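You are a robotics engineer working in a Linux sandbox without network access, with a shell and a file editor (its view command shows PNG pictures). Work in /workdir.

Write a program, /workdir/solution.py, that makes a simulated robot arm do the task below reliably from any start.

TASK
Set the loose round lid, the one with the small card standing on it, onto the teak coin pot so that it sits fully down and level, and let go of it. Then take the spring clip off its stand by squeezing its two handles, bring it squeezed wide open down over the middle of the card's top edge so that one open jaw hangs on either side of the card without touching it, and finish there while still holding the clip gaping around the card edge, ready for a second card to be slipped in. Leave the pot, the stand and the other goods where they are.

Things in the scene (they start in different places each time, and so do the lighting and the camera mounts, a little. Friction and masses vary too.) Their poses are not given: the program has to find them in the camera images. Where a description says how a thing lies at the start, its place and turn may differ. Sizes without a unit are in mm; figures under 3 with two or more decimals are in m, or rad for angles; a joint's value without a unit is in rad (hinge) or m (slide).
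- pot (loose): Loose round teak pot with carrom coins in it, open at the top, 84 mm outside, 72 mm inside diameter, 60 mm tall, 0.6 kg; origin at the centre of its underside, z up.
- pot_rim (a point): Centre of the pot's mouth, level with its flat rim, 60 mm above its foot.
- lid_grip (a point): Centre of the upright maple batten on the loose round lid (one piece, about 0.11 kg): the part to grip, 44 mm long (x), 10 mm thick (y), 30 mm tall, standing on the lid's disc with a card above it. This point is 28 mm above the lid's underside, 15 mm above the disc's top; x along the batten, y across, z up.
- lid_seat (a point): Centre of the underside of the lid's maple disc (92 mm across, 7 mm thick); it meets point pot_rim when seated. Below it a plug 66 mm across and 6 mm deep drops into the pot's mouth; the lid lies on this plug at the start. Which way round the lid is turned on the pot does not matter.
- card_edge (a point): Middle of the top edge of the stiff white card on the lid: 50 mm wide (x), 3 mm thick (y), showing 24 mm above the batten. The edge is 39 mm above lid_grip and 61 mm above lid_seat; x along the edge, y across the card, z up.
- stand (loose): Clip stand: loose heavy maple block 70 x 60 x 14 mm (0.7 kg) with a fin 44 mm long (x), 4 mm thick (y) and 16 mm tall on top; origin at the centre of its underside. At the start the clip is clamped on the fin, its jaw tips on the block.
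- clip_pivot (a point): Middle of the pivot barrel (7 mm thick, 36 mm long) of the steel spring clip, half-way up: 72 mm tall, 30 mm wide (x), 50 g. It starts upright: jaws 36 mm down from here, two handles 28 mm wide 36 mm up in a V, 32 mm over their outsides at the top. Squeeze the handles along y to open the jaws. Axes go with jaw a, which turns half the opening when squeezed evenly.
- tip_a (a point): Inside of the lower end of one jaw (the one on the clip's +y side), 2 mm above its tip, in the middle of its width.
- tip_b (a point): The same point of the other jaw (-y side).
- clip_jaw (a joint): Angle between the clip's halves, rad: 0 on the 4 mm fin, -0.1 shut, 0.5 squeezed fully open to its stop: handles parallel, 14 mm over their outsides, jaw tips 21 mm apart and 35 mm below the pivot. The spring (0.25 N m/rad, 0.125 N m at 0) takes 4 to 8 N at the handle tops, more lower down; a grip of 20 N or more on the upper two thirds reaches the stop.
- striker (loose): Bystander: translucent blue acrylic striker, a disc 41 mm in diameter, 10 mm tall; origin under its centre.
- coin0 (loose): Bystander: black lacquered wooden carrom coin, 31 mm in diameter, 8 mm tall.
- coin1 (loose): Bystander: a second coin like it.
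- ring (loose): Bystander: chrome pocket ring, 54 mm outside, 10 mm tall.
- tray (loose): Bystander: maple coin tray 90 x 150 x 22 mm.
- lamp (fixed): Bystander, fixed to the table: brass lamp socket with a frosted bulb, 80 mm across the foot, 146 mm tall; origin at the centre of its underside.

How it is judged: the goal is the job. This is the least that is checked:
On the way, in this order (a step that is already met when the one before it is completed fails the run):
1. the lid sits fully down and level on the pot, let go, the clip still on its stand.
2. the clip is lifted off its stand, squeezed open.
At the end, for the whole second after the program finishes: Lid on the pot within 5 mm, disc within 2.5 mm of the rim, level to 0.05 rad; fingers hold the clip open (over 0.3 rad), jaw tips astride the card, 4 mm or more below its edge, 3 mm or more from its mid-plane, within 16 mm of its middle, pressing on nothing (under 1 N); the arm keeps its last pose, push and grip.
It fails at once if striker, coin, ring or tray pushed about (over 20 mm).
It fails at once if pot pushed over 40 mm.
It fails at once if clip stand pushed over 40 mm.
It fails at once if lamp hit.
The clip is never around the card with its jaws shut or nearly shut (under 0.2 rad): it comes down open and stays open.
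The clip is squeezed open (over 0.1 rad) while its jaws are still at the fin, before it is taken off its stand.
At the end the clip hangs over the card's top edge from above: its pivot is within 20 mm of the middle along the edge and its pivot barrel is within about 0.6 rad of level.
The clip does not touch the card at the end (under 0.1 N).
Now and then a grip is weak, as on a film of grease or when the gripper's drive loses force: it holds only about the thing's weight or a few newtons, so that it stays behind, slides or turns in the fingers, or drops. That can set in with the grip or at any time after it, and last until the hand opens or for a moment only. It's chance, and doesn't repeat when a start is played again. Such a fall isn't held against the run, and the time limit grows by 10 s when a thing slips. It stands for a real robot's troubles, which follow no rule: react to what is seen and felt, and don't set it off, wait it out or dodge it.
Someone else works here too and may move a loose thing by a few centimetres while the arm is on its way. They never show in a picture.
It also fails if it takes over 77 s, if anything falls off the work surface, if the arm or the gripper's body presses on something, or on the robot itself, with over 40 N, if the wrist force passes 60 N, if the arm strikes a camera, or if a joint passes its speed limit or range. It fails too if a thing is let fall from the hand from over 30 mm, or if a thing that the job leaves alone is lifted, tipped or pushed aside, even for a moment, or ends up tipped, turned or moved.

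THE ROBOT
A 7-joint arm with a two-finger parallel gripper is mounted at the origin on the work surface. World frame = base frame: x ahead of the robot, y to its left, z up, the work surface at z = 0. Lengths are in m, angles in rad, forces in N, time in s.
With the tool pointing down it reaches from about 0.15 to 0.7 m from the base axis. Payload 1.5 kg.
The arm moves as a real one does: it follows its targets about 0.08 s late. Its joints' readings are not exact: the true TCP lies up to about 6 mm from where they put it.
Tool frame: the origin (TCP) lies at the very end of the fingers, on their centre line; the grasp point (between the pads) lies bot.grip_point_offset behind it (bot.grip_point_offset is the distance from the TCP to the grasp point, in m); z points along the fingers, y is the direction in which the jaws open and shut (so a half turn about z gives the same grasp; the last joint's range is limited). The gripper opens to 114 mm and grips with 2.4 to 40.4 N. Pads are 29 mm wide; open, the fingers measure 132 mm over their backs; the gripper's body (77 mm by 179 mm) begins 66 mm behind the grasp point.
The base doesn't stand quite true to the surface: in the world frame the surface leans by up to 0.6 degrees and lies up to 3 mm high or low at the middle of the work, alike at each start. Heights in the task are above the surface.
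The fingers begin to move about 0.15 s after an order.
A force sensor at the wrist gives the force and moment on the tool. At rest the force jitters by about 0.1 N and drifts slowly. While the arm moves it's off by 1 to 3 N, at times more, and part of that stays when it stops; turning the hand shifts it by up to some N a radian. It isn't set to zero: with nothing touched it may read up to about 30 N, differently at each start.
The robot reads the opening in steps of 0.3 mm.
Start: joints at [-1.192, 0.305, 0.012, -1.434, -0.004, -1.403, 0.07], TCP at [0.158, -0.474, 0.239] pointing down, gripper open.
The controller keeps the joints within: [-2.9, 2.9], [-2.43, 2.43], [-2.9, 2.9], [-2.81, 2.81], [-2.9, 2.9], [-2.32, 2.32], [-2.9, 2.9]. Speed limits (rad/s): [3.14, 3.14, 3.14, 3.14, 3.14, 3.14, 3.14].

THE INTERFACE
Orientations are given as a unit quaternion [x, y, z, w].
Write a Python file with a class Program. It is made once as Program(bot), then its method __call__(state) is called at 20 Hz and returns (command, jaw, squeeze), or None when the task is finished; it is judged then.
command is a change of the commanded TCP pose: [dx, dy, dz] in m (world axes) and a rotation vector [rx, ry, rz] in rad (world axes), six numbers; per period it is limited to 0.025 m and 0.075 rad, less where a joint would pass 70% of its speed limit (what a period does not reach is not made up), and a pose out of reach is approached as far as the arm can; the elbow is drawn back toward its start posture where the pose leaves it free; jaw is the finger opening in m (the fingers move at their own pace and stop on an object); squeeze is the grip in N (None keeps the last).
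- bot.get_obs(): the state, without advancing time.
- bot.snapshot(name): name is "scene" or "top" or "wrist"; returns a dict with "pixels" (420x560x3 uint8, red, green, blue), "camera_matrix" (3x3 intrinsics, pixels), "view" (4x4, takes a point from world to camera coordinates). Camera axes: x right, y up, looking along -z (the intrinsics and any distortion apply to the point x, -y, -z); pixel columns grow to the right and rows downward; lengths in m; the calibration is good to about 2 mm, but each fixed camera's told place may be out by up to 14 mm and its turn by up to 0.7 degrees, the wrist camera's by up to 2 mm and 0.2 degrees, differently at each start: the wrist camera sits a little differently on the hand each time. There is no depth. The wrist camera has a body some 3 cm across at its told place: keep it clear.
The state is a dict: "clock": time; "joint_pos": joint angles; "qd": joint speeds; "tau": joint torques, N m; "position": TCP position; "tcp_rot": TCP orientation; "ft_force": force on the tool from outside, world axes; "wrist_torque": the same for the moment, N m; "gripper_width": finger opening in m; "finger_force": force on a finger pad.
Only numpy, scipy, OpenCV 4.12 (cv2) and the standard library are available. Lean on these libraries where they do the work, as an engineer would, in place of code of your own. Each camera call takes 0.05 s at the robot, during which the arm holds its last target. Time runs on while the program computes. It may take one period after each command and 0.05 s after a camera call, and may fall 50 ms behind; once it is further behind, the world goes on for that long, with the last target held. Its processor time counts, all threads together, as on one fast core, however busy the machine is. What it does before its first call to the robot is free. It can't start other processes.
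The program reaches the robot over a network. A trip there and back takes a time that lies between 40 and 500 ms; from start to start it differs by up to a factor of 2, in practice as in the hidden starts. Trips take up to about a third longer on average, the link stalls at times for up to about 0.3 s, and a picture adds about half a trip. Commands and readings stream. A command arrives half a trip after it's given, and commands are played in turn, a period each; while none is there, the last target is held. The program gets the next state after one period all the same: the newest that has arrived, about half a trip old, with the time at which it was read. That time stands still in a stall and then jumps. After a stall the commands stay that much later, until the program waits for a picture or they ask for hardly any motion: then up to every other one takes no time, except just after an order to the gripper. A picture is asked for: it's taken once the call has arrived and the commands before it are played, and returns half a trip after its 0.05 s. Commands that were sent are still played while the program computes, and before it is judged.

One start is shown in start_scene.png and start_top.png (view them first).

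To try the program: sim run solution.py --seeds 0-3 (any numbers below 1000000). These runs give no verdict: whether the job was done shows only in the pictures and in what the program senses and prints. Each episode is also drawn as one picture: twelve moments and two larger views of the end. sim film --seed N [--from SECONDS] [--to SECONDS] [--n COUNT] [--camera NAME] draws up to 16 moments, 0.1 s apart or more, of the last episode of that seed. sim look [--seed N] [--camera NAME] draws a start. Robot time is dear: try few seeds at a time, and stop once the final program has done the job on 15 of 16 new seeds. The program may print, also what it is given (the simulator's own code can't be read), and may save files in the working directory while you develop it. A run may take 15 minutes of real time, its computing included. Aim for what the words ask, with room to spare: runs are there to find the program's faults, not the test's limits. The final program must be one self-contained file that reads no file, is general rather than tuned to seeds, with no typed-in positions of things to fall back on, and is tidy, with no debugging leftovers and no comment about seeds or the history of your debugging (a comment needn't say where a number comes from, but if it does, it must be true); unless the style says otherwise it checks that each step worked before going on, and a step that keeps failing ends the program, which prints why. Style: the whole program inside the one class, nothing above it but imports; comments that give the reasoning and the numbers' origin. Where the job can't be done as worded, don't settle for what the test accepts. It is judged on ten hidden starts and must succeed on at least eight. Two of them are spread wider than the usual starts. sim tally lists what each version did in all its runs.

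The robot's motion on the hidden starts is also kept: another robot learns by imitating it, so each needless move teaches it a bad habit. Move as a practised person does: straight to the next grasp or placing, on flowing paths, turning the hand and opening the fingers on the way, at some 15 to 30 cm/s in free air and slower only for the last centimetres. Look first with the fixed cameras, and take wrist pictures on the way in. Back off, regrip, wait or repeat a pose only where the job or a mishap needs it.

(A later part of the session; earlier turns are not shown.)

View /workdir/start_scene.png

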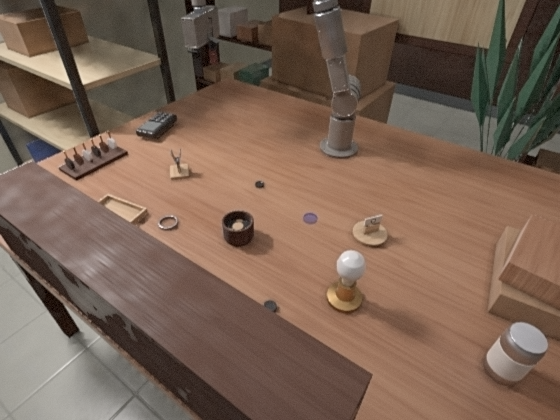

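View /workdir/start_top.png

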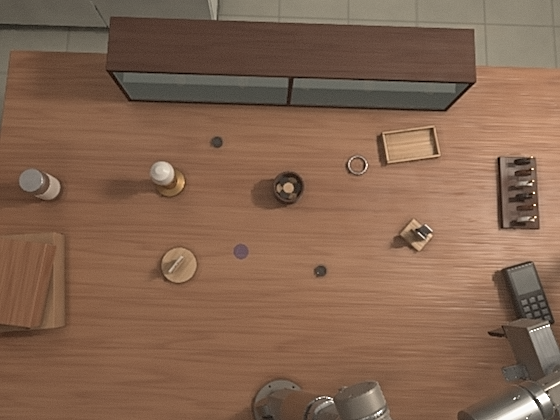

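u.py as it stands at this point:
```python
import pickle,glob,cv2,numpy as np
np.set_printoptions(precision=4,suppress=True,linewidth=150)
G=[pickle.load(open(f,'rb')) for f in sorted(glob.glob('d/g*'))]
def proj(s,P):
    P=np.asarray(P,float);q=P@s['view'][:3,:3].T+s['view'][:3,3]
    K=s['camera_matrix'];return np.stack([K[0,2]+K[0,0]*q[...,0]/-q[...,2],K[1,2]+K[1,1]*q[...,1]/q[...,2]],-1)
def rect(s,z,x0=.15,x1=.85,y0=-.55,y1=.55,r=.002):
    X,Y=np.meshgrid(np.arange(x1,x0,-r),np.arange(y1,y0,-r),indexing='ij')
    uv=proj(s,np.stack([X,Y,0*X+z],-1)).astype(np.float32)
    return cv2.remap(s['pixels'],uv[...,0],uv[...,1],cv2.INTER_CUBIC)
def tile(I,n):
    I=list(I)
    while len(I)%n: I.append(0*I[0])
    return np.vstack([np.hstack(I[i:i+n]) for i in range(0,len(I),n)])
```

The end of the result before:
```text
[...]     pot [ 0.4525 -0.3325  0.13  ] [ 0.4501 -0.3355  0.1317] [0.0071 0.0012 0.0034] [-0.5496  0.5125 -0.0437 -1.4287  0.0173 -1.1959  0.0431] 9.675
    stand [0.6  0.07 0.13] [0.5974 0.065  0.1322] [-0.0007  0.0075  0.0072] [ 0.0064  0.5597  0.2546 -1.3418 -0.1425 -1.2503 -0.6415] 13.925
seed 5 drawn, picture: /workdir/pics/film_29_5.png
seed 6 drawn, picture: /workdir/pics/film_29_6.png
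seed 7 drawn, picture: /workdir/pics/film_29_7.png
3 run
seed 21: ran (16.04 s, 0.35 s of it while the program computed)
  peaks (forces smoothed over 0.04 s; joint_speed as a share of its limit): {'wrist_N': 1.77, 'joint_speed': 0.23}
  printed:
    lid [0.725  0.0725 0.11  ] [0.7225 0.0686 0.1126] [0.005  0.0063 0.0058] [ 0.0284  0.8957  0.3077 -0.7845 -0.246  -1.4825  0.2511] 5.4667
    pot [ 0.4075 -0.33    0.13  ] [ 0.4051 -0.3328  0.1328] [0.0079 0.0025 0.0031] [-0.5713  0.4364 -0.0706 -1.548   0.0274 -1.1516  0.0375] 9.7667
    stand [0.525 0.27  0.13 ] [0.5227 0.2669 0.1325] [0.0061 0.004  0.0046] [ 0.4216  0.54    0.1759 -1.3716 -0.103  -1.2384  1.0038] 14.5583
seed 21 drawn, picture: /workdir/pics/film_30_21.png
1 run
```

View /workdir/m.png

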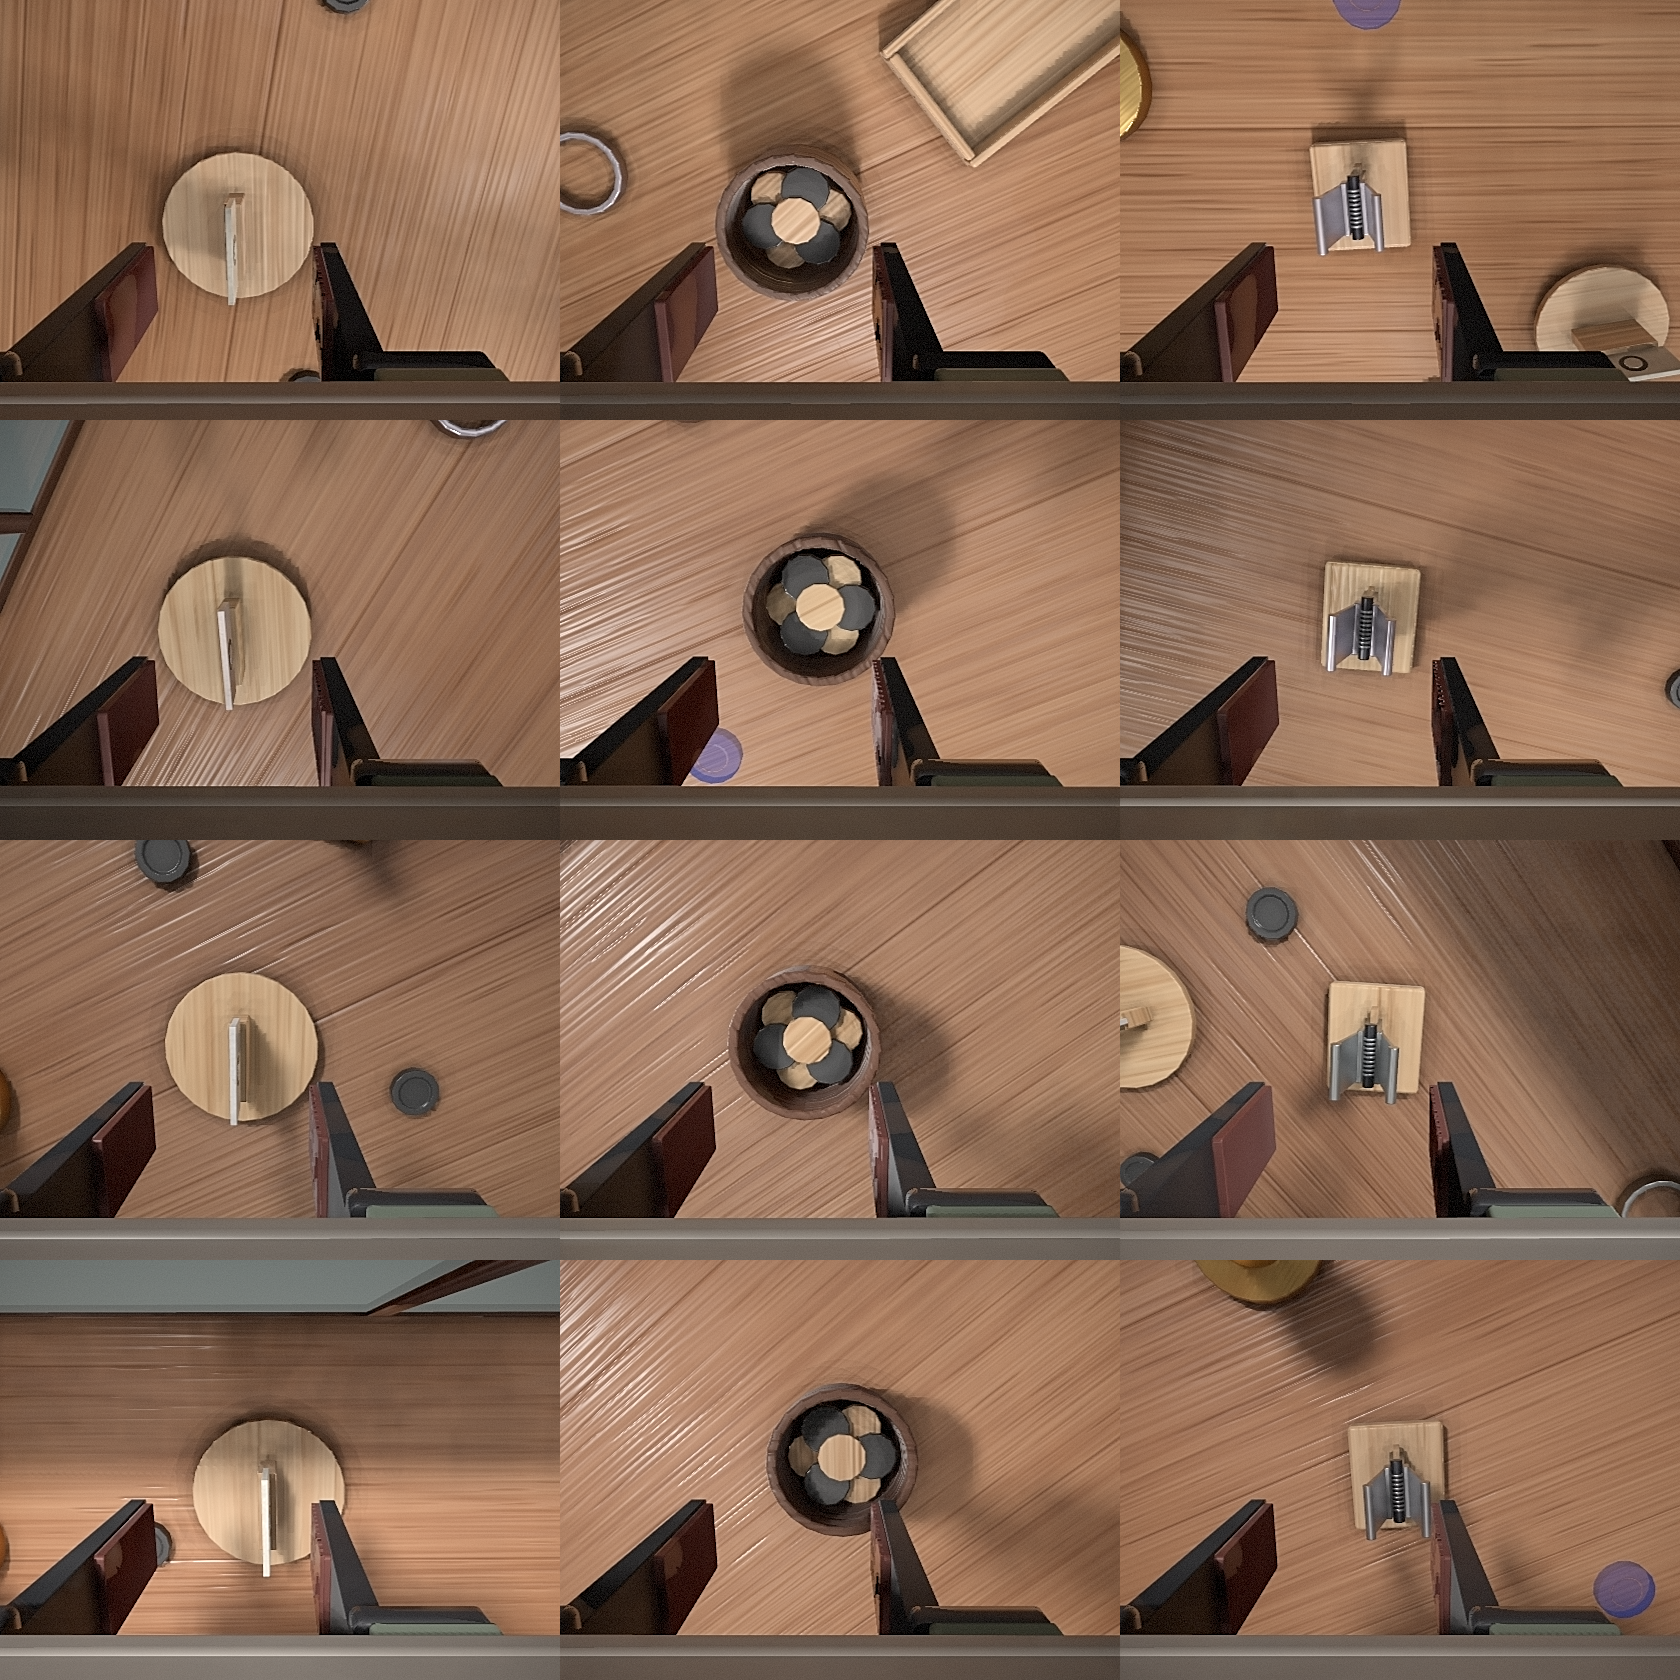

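```bash
cd /workdir; python3 -c "import matplotlib" ; cat > an.py <<'E'
from u import *
from scipy.spatial.transform import Rotation as Rot
for f in sorted(glob.glob('d/s*'))[2:3]:
    l,P=pickle.load(open(f,'rb'))
    for st,p in l[:190:2]: print(round(st['clock'],3),st['position'],(st['position']-p)*1000,st['ft_force']-l[0][0]['ft_force'],st['gripper_width'],Rot.from_quat(st['tcp_rot']).as_matrix()[:2,2])
for f in sorted(glob.glob('d/s*')):
    l,P=pickle.load(open(f,'rb'))
    for k,o,s,st in P:
        T=np.eye(4);T[:3,:3]=Rot.from_quat(st['tcp_rot']).as_matrix();T[:3,3]=st['position']
        M=np.linalg.inv(s['view']@T);print(k,st['clock'],M[:3,3]*1000,Rot.from_matrix(M[:3,:3]).as_rotvec())
E
python3 an.py
```

View /workdir/pics/film_30_21.png

```text
0.0 [ 0.1604 -0.4716  0.2365] [-0.1521 -0.3101  0.0221] [0. 0. 0.] 0.114215 [0.003  0.0066]
0.55 [ 0.1605 -0.4716  0.2365] [-1.2742 -2.7592  0.2094] [-0.0607  0.0526 -0.1361] 0.114215 [0.003  0.0066]
0.65 [ 0.1606 -0.4715  0.2366] [-3.6752 -7.6732  0.6956] [-0.1526 -0.0915 -0.4376] 0.114215 [0.0032 0.0064]
0.75 [ 0.1605 -0.4709  0.2377] [ -7.3655 -14.4359   2.3   ] [-0.108  -0.222   0.4137] 0.11183 [0.0027 0.0033]
0.85 [ 0.1609 -0.4675  0.2378] [-11.6752 -20.7366   3.0999] [-0.1775 -0.3115  0.0768] 0.10202499999999999 [0.0018 0.0017]
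0.958 [ 0.1622 -0.4609  0.2375] [-16.2729 -26.1053   3.6348] [-0.761  -0.9749  0.3106] 0.089835 [-0.0003  0.0003]
1.05 [ 0.1673 -0.4521  0.2369] [-18.167  -31.571    4.0962] [ 0.4539 -0.8323 -0.1327] 0.0795 [0.0007 0.0002]
1.15 [ 0.1736 -0.4404  0.2362] [-19.8705 -36.1788   4.504 ] [ 0.7863  0.4232 -0.8845] 0.06837 [ 0.0004 -0.0002]
1.25 [ 0.1808 -0.4265  0.2353] [-21.6012 -40.5477   4.8903] [ 0.0411 -0.1972 -0.611 ] 0.061215 [ 0.0006 -0.0004]
1.358 [ 0.1894 -0.4092  0.2341] [-22.8425 -43.3506   5.1862] [-1.4266 -0.9291 -0.5262] 0.060155 [ 0.0006 -0.0008]
1.458 [ 0.1983 -0.3912  0.2329] [-24.6214 -47.113    5.5368] [1.5578 0.1365 0.308 ] 0.05989 [ 0.0007 -0.0011]
1.55 [ 0.2073 -0.3731  0.2317] [-27.1092 -52.2689   5.9809] [ 0.0835 -1.5674  0.9818] 0.05989 [ 0.0009 -0.0014]
1.658 [ 0.2187 -0.3499  0.2301] [-27.7501 -53.6354   6.164 ] [-1.7645 -0.8274  0.8533] 0.05989 [ 0.001  -0.0018]
1.758 [ 0.2299 -0.3269  0.2286] [-29.1686 -56.4388   6.4449] [ 0.9077 -2.3614  0.991 ] 0.05989 [ 0.0008 -0.0025]
1.858 [ 0.2417 -0.3027  0.2269] [-30.4808 -58.9619   6.7086] [-1.2235 -1.6503  0.336 ] 0.05989 [ 0.0004 -0.0036]
1.95 [ 0.2532 -0.2793  0.2253] [-32.4012 -62.9978   7.0433] [ 1.3334  1.1316 -1.9358] 0.05989 [ 0.0007 -0.0039]
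2.058 [ 0.2674 -0.2506  0.2233] [-31.9726 -62.2526   7.0448] [ 1.3034  0.2603 -0.7979] 0.05989 [ 0.001  -0.0044]
2.15 [ 0.2798 -0.2255  0.2216] [-33.4915 -65.4834   7.3133] [ 0.71   -0.1609 -2.0797] 0.05989 [ 0.0013 -0.0048]
2.258 [ 0.2948 -0.1951  0.2194] [-32.4362 -63.4767   7.222 ] [-1.4495  0.5121 -0.5466] 0.05989 [ 0.0017 -0.0052]
2.35 [ 0.3077 -0.1687  0.2176] [-33.363  -65.4255   7.4151] [-0.4404  0.5536 -0.3707] 0.05989 [ 0.002  -0.0056]
2.458 [ 0.3229 -0.1375  0.2155] [-31.8903 -62.2211   7.2512] [0.1397 0.6266 1.1869] 0.05989 [ 0.0023 -0.0059]
2.55 [ 0.3353 -0.1116  0.2145] [-32.931  -63.7666   8.2812] [-0.9496 -0.3797  0.8321] 0.05989 [ 0.0046 -0.0076]
2.65 [ 0.3476 -0.0827  0.2118] [-33.7963 -61.6049   7.4901] [-0.1583 -0.1018  0.3604] 0.05989 [ 0.0034 -0.0065]
2.758 [ 0.3609 -0.053   0.209 ] [-33.1213 -57.6825   6.4727] [ 1.3643 -0.7589 -0.5552] 0.05989 [ 0.0014 -0.007 ]
2.85 [ 0.3727 -0.0286  0.2073] [-33.3403 -57.8465   6.5149] [ 0.5292  0.3747 -0.8751] 0.05989 [ 0.0016 -0.0074]
2.95 [ 0.3853 -0.0028  0.2055] [-32.1579 -55.3077   6.3985] [-0.25   -0.6203  0.5198] 0.05989 [ 0.0019 -0.0078]
3.058 [0.3984 0.024  0.2037] [-29.7675 -50.3176   6.1143] [ 0.5751 -0.0169 -0.5624] 0.05989 [ 0.0022 -0.0082]
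3.15 [0.409  0.0455 0.2022] [-29.0187 -48.8984   6.0702] [ 0.9888 -0.6233 -0.2882] 0.05989 [ 0.0028 -0.0083]
3.25 [0.4201 0.0677 0.2007] [-26.8806 -44.9951   5.8858] [-0.3546 -1.1283 -1.1077] 0.05989 [ 0.004  -0.0081]
3.35 [0.4301 0.0878 0.1993] [-24.9149 -41.1548   5.64  ] [-0.0095  0.2222  0.0294] 0.05989 [ 0.0041 -0.0082]
3.45 [0.4393 0.105  0.198 ] [-22.6142 -38.1896   5.3364] [-0.0103  0.5193  1.2584] 0.05989 [ 0.0042 -0.0087]
3.55 [0.4479 0.1205 0.1968] [-19.973  -34.6585   5.0314] [-0.1876  1.1209 -0.2543] 0.05989 [ 0.0044 -0.0094]
3.65 [0.455  0.136  0.1958] [-17.5876 -28.9059   4.7568] [-0.0082  0.5666 -0.5061] 0.05989 [ 0.0046 -0.0088]
3.75 [0.4607 0.1502 0.195 ] [-15.5521 -22.1264   4.451 ] [-0.6188  0.2662  0.4989] 0.05989 [ 0.0047 -0.0085]
3.858 [0.4669 0.1611 0.1943] [-11.7501 -16.1561   4.0679] [-0.5631 -0.3689  0.5428] 0.05989 [ 0.0049 -0.0085]
3.95 [0.4711 0.1682 0.1934] [ -8.7012 -11.5304   3.4239] [-0.2893 -0.37    0.2214] 0.05989 [ 0.0042 -0.0076]
4.058 [0.4747 0.1738 0.1926] [-5.3291 -6.232   4.5921] [ 0.4456  0.8304 -0.6596] 0.05989 [ 0.0035 -0.0072]
4.342 [0.4772 0.1766 0.1921] [-2.7699 -3.4024 18.5433] [-0.5291 -0.253  -0.1055] 0.05989 [ 0.003  -0.0077]
4.45 [0.4775 0.1765 0.191 ] [-2.4639 -3.5295 41.0311] [-0.1791  0.5229  0.4887] 0.05989 [ 0.0028 -0.0078]
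4.542 [0.4803 0.1779 0.1813] [ 0.3353 -2.1279 54.8537] [0.2067 0.5402 1.2031] 0.05989 [ 0.0108 -0.0034]
4.65 [0.4796 0.1782 0.1576] [-0.4252 -1.7521 45.6669] [-1.0613  0.3903 -0.4069] 0.05989 [ 0.0077 -0.0031]
4.742 [0.4793 0.1781 0.1356] [-0.6732 -1.9217 25.6483] [-0.2777  0.1575 -0.6802] 0.05989 [ 0.0062 -0.0036]
5.05 [0.4785 0.1776 0.1128] [-1.5482 -2.3747  2.7884] [-0.2487  0.3282  0.1466] 0.05989 [ 0.0047 -0.0052]
5.142 [0.4783 0.1771 0.1126] [-1.7221 -2.9325  2.6343] [-0.014   0.1445  0.3112] 0.05989 [ 0.0049 -0.0067]
5.242 [0.4775 0.1765 0.1123] [-2.5307 -3.4605  0.3869] [-0.3558  0.3985  0.0518] 0.05989 [ 0.0036 -0.0073]
5.542 [0.4759 0.1767 0.1112] [ -4.1483  -3.2729 -15.2833] [-0.1692  0.5061 -0.1633] 0.05989 [ 0.0004 -0.0082]
5.642 [0.4763 0.1769 0.1124] [ -3.6578  -3.0748 -37.602 ] [ 0.2021  0.1516 -0.9929] 0.05989 [ 0.0002 -0.0076]
5.75 [0.4756 0.1763 0.1227] [ -4.424   -3.663  -50.8448] [-0.8265  0.1261 -1.0088] 0.05989 [-0.0066 -0.0094]
5.842 [0.4766 0.1761 0.1425] [ -3.4087  -3.9183 -45.5303] [-1.2227 -0.8181  0.6787] 0.05989 [-0.0054 -0.009 ]
5.95 [0.4777 0.1761 0.1685] [ -2.2689  -3.4453 -21.5131] [-1.6107 -0.1916 -0.1579] 0.05989 [-0.0025 -0.0082]
6.042 [0.4782 0.1764 0.1841] [-1.5329  0.753  -5.9454] [0.0694 0.6766 0.8497] 0.05989 [-0.0001 -0.0073]
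6.142 [0.4777 0.1763 0.1894] [-1.6275  8.376  -0.5629] [-0.5723  0.3021  0.1243] 0.05989 [-0.0001 -0.0071]
6.242 [0.4769 0.1759 0.1905] [-1.8765 19.347   0.4809] [-0.3019  0.7646 -0.2099] 0.05989 [-0.0001 -0.0058]
6.342 [0.4771 0.1709 0.1922] [-0.8683 29.2886  2.2388] [-0.2602  1.2525  0.5303] 0.05989 [ 0.0032 -0.0042]
6.442 [0.4765 0.1592 0.1925] [-0.508  35.7754  2.4726] [0.2485 1.3022 0.1399] 0.05989 [ 0.0036 -0.0052]
6.55 [0.4755 0.1425 0.1924] [-0.3285 40.3773  2.4148] [-0.3879  0.9304 -0.1207] 0.05989 [ 0.0034 -0.0059]
6.65 [0.4746 0.1241 0.1924] [ 0.0324 45.8866  2.446 ] [0.6837 0.7198 0.9649] 0.05989 [ 0.0033 -0.0064]
6.742 [0.4736 0.105  0.1925] [ 0.4946 53.0895  2.5234] [-1.5736 -0.76    0.1548] 0.05989 [ 0.0034 -0.0064]
6.85 [0.4723 0.0795 0.1926] [ 0.737  55.8278  2.5982] [ 0.3035 -0.7247  0.0975] 0.05989 [ 0.0035 -0.0065]
6.942 [0.4711 0.0557 0.1927] [ 1.1319 61.8062  2.6508] [-0.8431 -0.4785  0.491 ] 0.05989 [ 0.0035 -0.0066]
7.042 [0.4697 0.0278 0.1927] [ 1.3605 64.7616  2.6951] [-1.2708  1.2367  0.9803] 0.05989 [ 0.0035 -0.0067]
7.142 [ 0.4682 -0.0017  0.1927] [ 1.5257 66.7021  2.7283] [-0.792  -0.0389  0.355 ] 0.05989 [ 0.0035 -0.0068]
7.242 [ 0.4658 -0.0323  0.193 ] [ 0.7859 67.5949  2.9653] [-0.1824  0.5223  0.984 ] 0.05989 [ 0.0036 -0.007 ]
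7.342 [ 0.462  -0.0635  0.1932] [-1.2593 67.5422  3.1859] [0.1848 0.6237 0.1888] 0.05989 [ 0.0017 -0.0071]
7.442 [ 0.4611 -0.0949  0.1935] [-0.5675 66.4699  3.4855] [-0.3234 -0.0869 -0.9345] 0.05989 [ 0.005  -0.0074]
7.542 [ 0.4593 -0.1261  0.1936] [-0.825  64.391   3.6161] [-1.1617  0.4143  0.5836] 0.05989 [ 0.0046 -0.0075]
7.642 [ 0.4577 -0.1565  0.1937] [-0.9845 61.2601  3.6773] [ 1.0182  0.6648 -1.0089] 0.05989 [ 0.0045 -0.0076]
7.742 [ 0.4561 -0.1858  0.1937] [-1.1948 57.1429  3.7188] [ 0.7525  0.4819 -1.2938] 0.05989 [ 0.0044 -0.0078]
7.842 [ 0.4546 -0.2136  0.1937] [-1.4875 52.0401  3.749 ] [ 0.7616 -0.3897 -1.0753] 0.05989 [ 0.0042 -0.0079]
7.95 [ 0.4529 -0.2417  0.1938] [-2.1229 43.7391  3.7762] [-0.2254  0.2973  0.2656] 0.05989 [ 0.0041 -0.008 ]
8.05 [ 0.4511 -0.2656  0.1938] [-3.058  36.3756  3.7951] [-0.8933  0.6158  0.6394] 0.05989 [ 0.0039 -0.0081]
8.142 [ 0.4494 -0.285   0.1939] [-3.987  30.1696  3.8503] [-0.6197  0.8373  0.2439] 0.05989 [ 0.0035 -0.0086]
8.242 [ 0.448  -0.3028  0.1939] [-4.8936 21.9562  3.9352] [ 0.1252 -0.4886 -0.267 ] 0.05989 [ 0.0031 -0.009 ]
8.342 [ 0.4475 -0.3172  0.1938] [-5.0818 13.3715  3.7913] [ 0.4383 -0.1799 -0.8464] 0.05989 [ 0.0027 -0.0095]
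8.442 [ 0.4483 -0.3267  0.1931] [-4.2255  5.8411  3.1278] [ 0.0572  0.7328 -0.0298] 0.05989 [ 0.0026 -0.008 ]
8.733 [ 0.4497 -0.3351  0.1921] [-2.8316 -2.5519  7.8331] [-0.3767 -0.0499 -0.0278] 0.05989 [ 0.0017 -0.0065]
8.833 [ 0.4503 -0.3343  0.1921] [-2.1748 -1.8237 22.7898] [-0.2947  0.5185 -0.0687] 0.05989 [ 0.0014 -0.0067]
8.933 [ 0.4527 -0.3337  0.1899] [ 0.1577 -1.214  39.2099] [0.1107 0.5689 1.6566] 0.05989 [ 0.005  -0.0086]
9.033 [ 0.4529 -0.335   0.177 ] [ 0.3725 -2.4989 41.2509] [-0.4169  0.3867  0.6479] 0.05989 [ 0.0065 -0.0106]
9.142 [ 0.4522 -0.3349  0.1572] [-0.2778 -2.4144 27.173 ] [ 1.4265  0.0289 -0.3325] 0.05989 [ 0.0044 -0.0091]
9.425 [ 0.4512 -0.3352  0.1327] [-1.3452 -2.6674  2.6933] [-0.2143  0.0624 -0.0824] 0.05989 [ 0.0027 -0.0082]
9.525 [ 0.4507 -0.3354  0.1324] [-1.8102 -2.8802  2.3833] [-0.5524  0.1449  0.1127] 0.05989 [ 0.0023 -0.0079]
9.633 [ 0.4502 -0.3355  0.1319] [-2.3025 -2.9619  1.893 ] [-0.198   0.5641  0.3409] 0.05989 [ 0.0014 -0.0073]
9.933 [ 0.4496 -0.3355  0.131 ] [-2.8522 -2.965  -4.6982] [-0.0935 -0.2081  0.0727] 0.05989 [-0.0001 -0.0063]
10.033 [ 0.4496 -0.3354  0.131 ] [ -2.8541  -2.9393 -19.7245] [-0.2675 -0.0997  0.168 ] 0.05989 [-0.0002 -0.0063]
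10.125 [ 0.4474 -0.3337  0.1324] [ -5.1205  -1.1611 -36.8527] [ 0.0318  1.0814 -1.6273] 0.05989 [-0.007  -0.0011]
10.233 [ 0.4461 -0.333   0.1467] [ -6.3733  -0.5359 -37.5793] [-0.0474  1.4215 -0.9684] 0.05989 [-0.011  0.001]
10.325 [ 0.4486 -0.3348  0.1639] [ -3.8871  -2.3321 -26.1171] [ 0.0218 -0.0983 -0.6362] 0.05989 [-0.0031 -0.0045]
10.425 [ 0.4487 -0.335   0.1805] [-4.5872 -4.7506 -9.5455] [0.2333 0.1145 0.8109] 0.05989 [-0.002  -0.0054]
10.525 [ 0.4491 -0.3352  0.1893] [ -6.7119 -11.6741  -0.6832] [-0.1259 -0.5802  0.8105] 0.05989 [-0.0005 -0.0065]
10.633 [ 0.4494 -0.334   0.1909] [-10.3736 -21.4657   0.917 ] [-0.9938 -0.0566  0.1536] 0.05989 [-0.0005 -0.0059]
10.733 [ 0.4505 -0.3319  0.1927] [-14.7697 -34.4116   2.6986] [-1.3627 -1.3034  0.1833] 0.05989 [ 0.0011 -0.0101]
10.825 [ 0.4549 -0.3214  0.1927] [-17.258  -42.6375   2.6858] [0.0132 0.1007 0.7794] 0.05989 [ 0.0032 -0.0082]
10.933 [ 0.4614 -0.3042  0.1924] [-18.8441 -47.4237   2.4185] [-0.0187  0.1904 -0.7437] 0.05989 [ 0.0031 -0.0073]
11.025 [ 0.4679 -0.2867  0.1924] [-21.5249 -54.7871   2.3599] [1.2538 0.5673 0.2381] 0.05989 [ 0.0034 -0.0069]
lid 3.475 [  67.4448   21.1099 -165.0753] [2.0948 2.0921 0.2543]
lid 4.1583 [  67.334    20.0346 -170.0297] [2.093  2.0937 0.2543]
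lid 4.6333 [  68.4036   20.3221 -165.2576] [2.0915 2.0973 0.2543]
pot 6.9 [  65.4241   20.3603 -164.95  ] [2.087  2.0999 0.2527]
pot 7.5833 [  67.5783   20.0259 -168.9775] [2.0945 2.0933 0.2529]
pot 8.05 [  67.3774   20.1999 -164.8773] [2.0937 2.0934 0.2534]
stand 10.9583 [  66.8092   20.5006 -165.1278] [2.095  2.0931 0.2548]
stand 11.6333 [  67.6323   20.3071 -168.8361] [2.0935 2.0946 0.2535]
stand 12.1 [  67.4467   20.2808 -165.185 ] [2.0938 2.0941 0.2531]
lid 4.15 [  67.6329   21.462  -165.4515] [2.0939 2.0948 0.2535]
lid 4.825 [  67.4403   20.064  -170.0827] [2.0936 2.094  0.2542]
lid 5.3 [  67.4198   20.1102 -164.84  ] [2.0935 2.0936 0.2538]
pot 7.375 [  67.7863   19.4245 -164.9358] [2.0865 2.097  0.255 ]
pot 8.05 [  67.2016   19.9269 -169.0961] [2.0949 2.0935 0.2526]
pot 8.525 [  67.3368   20.1783 -165.1576] [2.0939 2.0936 0.2529]
stand 11.8917 [  66.6303   20.6106 -164.921 ] [2.0946 2.0927 0.2544]
stand 12.575 [  67.4992   19.86   -168.9154] [2.0942 2.0939 0.2535]
stand 13.05 [  67.71     20.7786 -165.2479] [2.0928 2.0954 0.2531]
lid 4.2417 [  66.912    21.0744 -164.9666] [2.0927 2.0946 0.2537]
lid 4.9417 [  67.411    19.9482 -169.9984] [2.0941 2.0928 0.255 ]
lid 5.4417 [  67.7369   20.1692 -165.3681] [2.0939 2.0949 0.2537]
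pot 8.6833 [  66.3729   19.6923 -165.0572] [2.0936 2.0936 0.253 ]
pot 9.375 [  67.613    19.723  -168.8212] [2.095  2.0929 0.253 ]
pot 9.875 [  67.3119   20.0978 -165.0953] [2.094  2.0934 0.253 ]
stand 12.9333 [  65.2871   20.8403 -165.1985] [2.0876 2.0999 0.2535]
stand 13.625 [  68.197    19.7719 -168.9736] [2.0958 2.0928 0.2521]
stand 14.125 [  66.7799   21.0217 -165.3267] [2.0919 2.0949 0.2521]
lid 4.5167 [  66.1706   18.5251 -165.2503] [2.0963 2.0919 0.255 ]
lid 5.1667 [  67.465    19.8773 -169.8396] [2.0945 2.0925 0.2528]
lid 5.6167 [  67.4416   20.7125 -165.2739] [2.0932 2.0948 0.253 ]
pot 8.8167 [  67.4992   18.1963 -164.6172] [2.0964 2.0898 0.2534]
pot 9.4667 [  67.0957   19.95   -169.0497] [2.0942 2.0933 0.2524]
pot 9.9167 [  67.2544   20.0487 -165.069 ] [2.0941 2.0932 0.2532]
stand 13.6167 [  66.71     20.6239 -164.9154] [2.095  2.0919 0.2547]
stand 14.2583 [  67.3545   19.9148 -168.5916] [2.0941 2.0939 0.2545]
stand 14.7083 [  67.4917   20.2404 -165.1395] [2.0937 2.0941 0.2537]
Traceback (most recent call last):
  File "<string>", line 1, in <module>
    import matplotlib
ModuleNotFoundError: No module named 'matplotlib'
```

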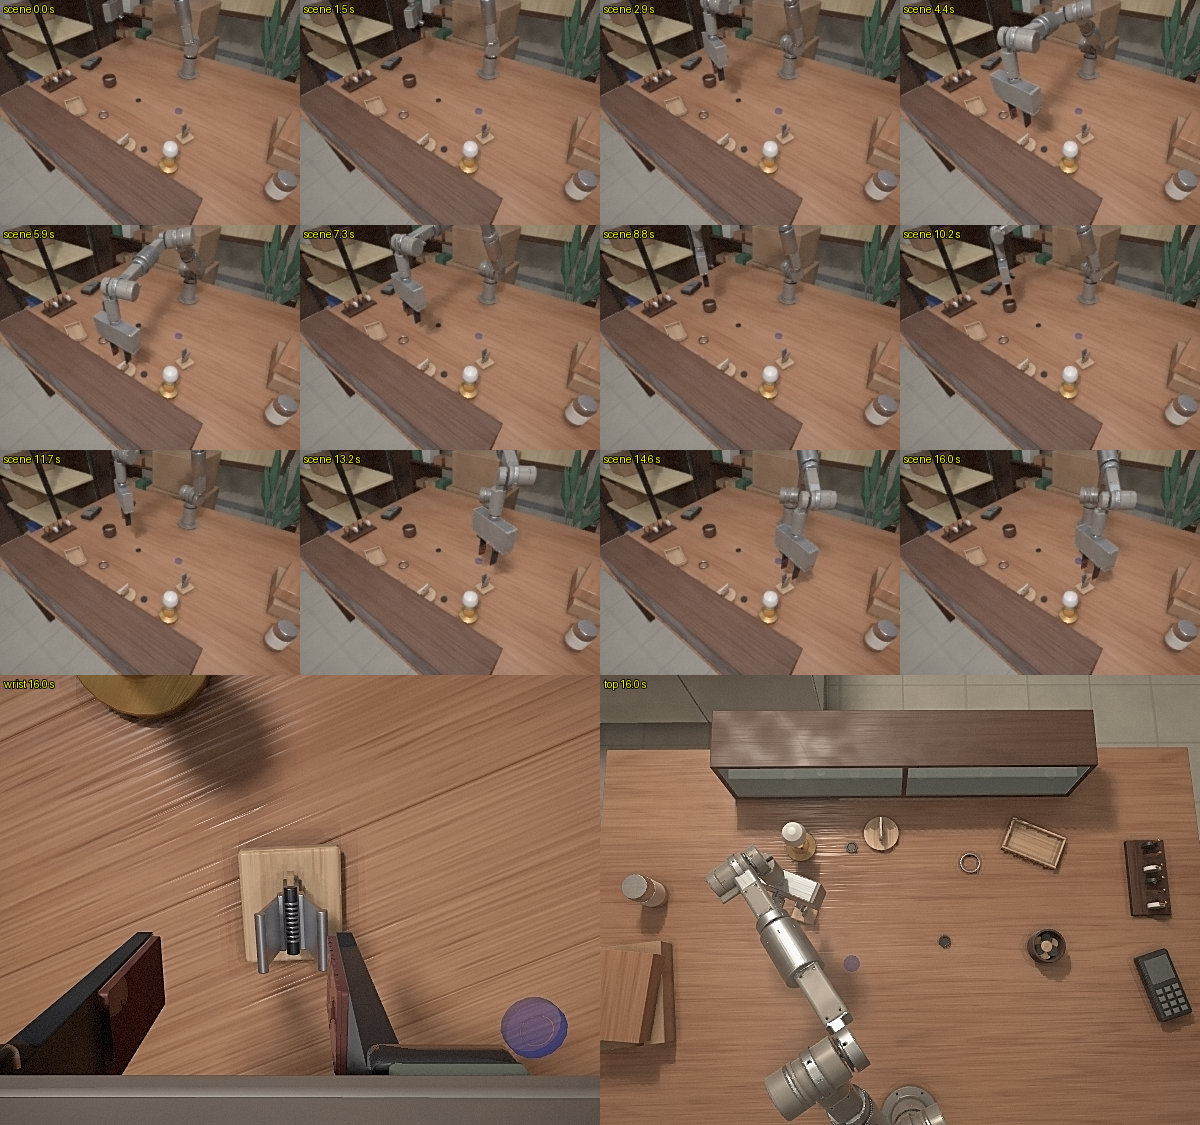

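```bash
cd /workdir; python3 -c "
from u import *
T=[]
for f in sorted(glob.glob('d/s*'))[1:4:2]:
    l,P=pickle.load(open(f,'rb'))
    A=[cv2.resize(p[2]['pixels'][115:325,150:360],None,fx=2.6,fy=2.6,interpolation=cv2.INTER_CUBIC) for p in P[1::3]]
    T+=[a[...,::-1] for a in A]
    for a in A:
        f=np.log(cv2.GaussianBlur(a.astype(float),(0,0),1.5)+6);c=(f[...,1]-f[...,0])*.5+2*f[...,1]-f[...,0]-f[...,2]
        T.append(np.repeat(np.clip(128+500*(c-np.median(c)),0,255).astype(np.uint8)[...,None],3,2))
cv2.imwrite('m.png',tile(T,3))"
```

View /workdir/m.png

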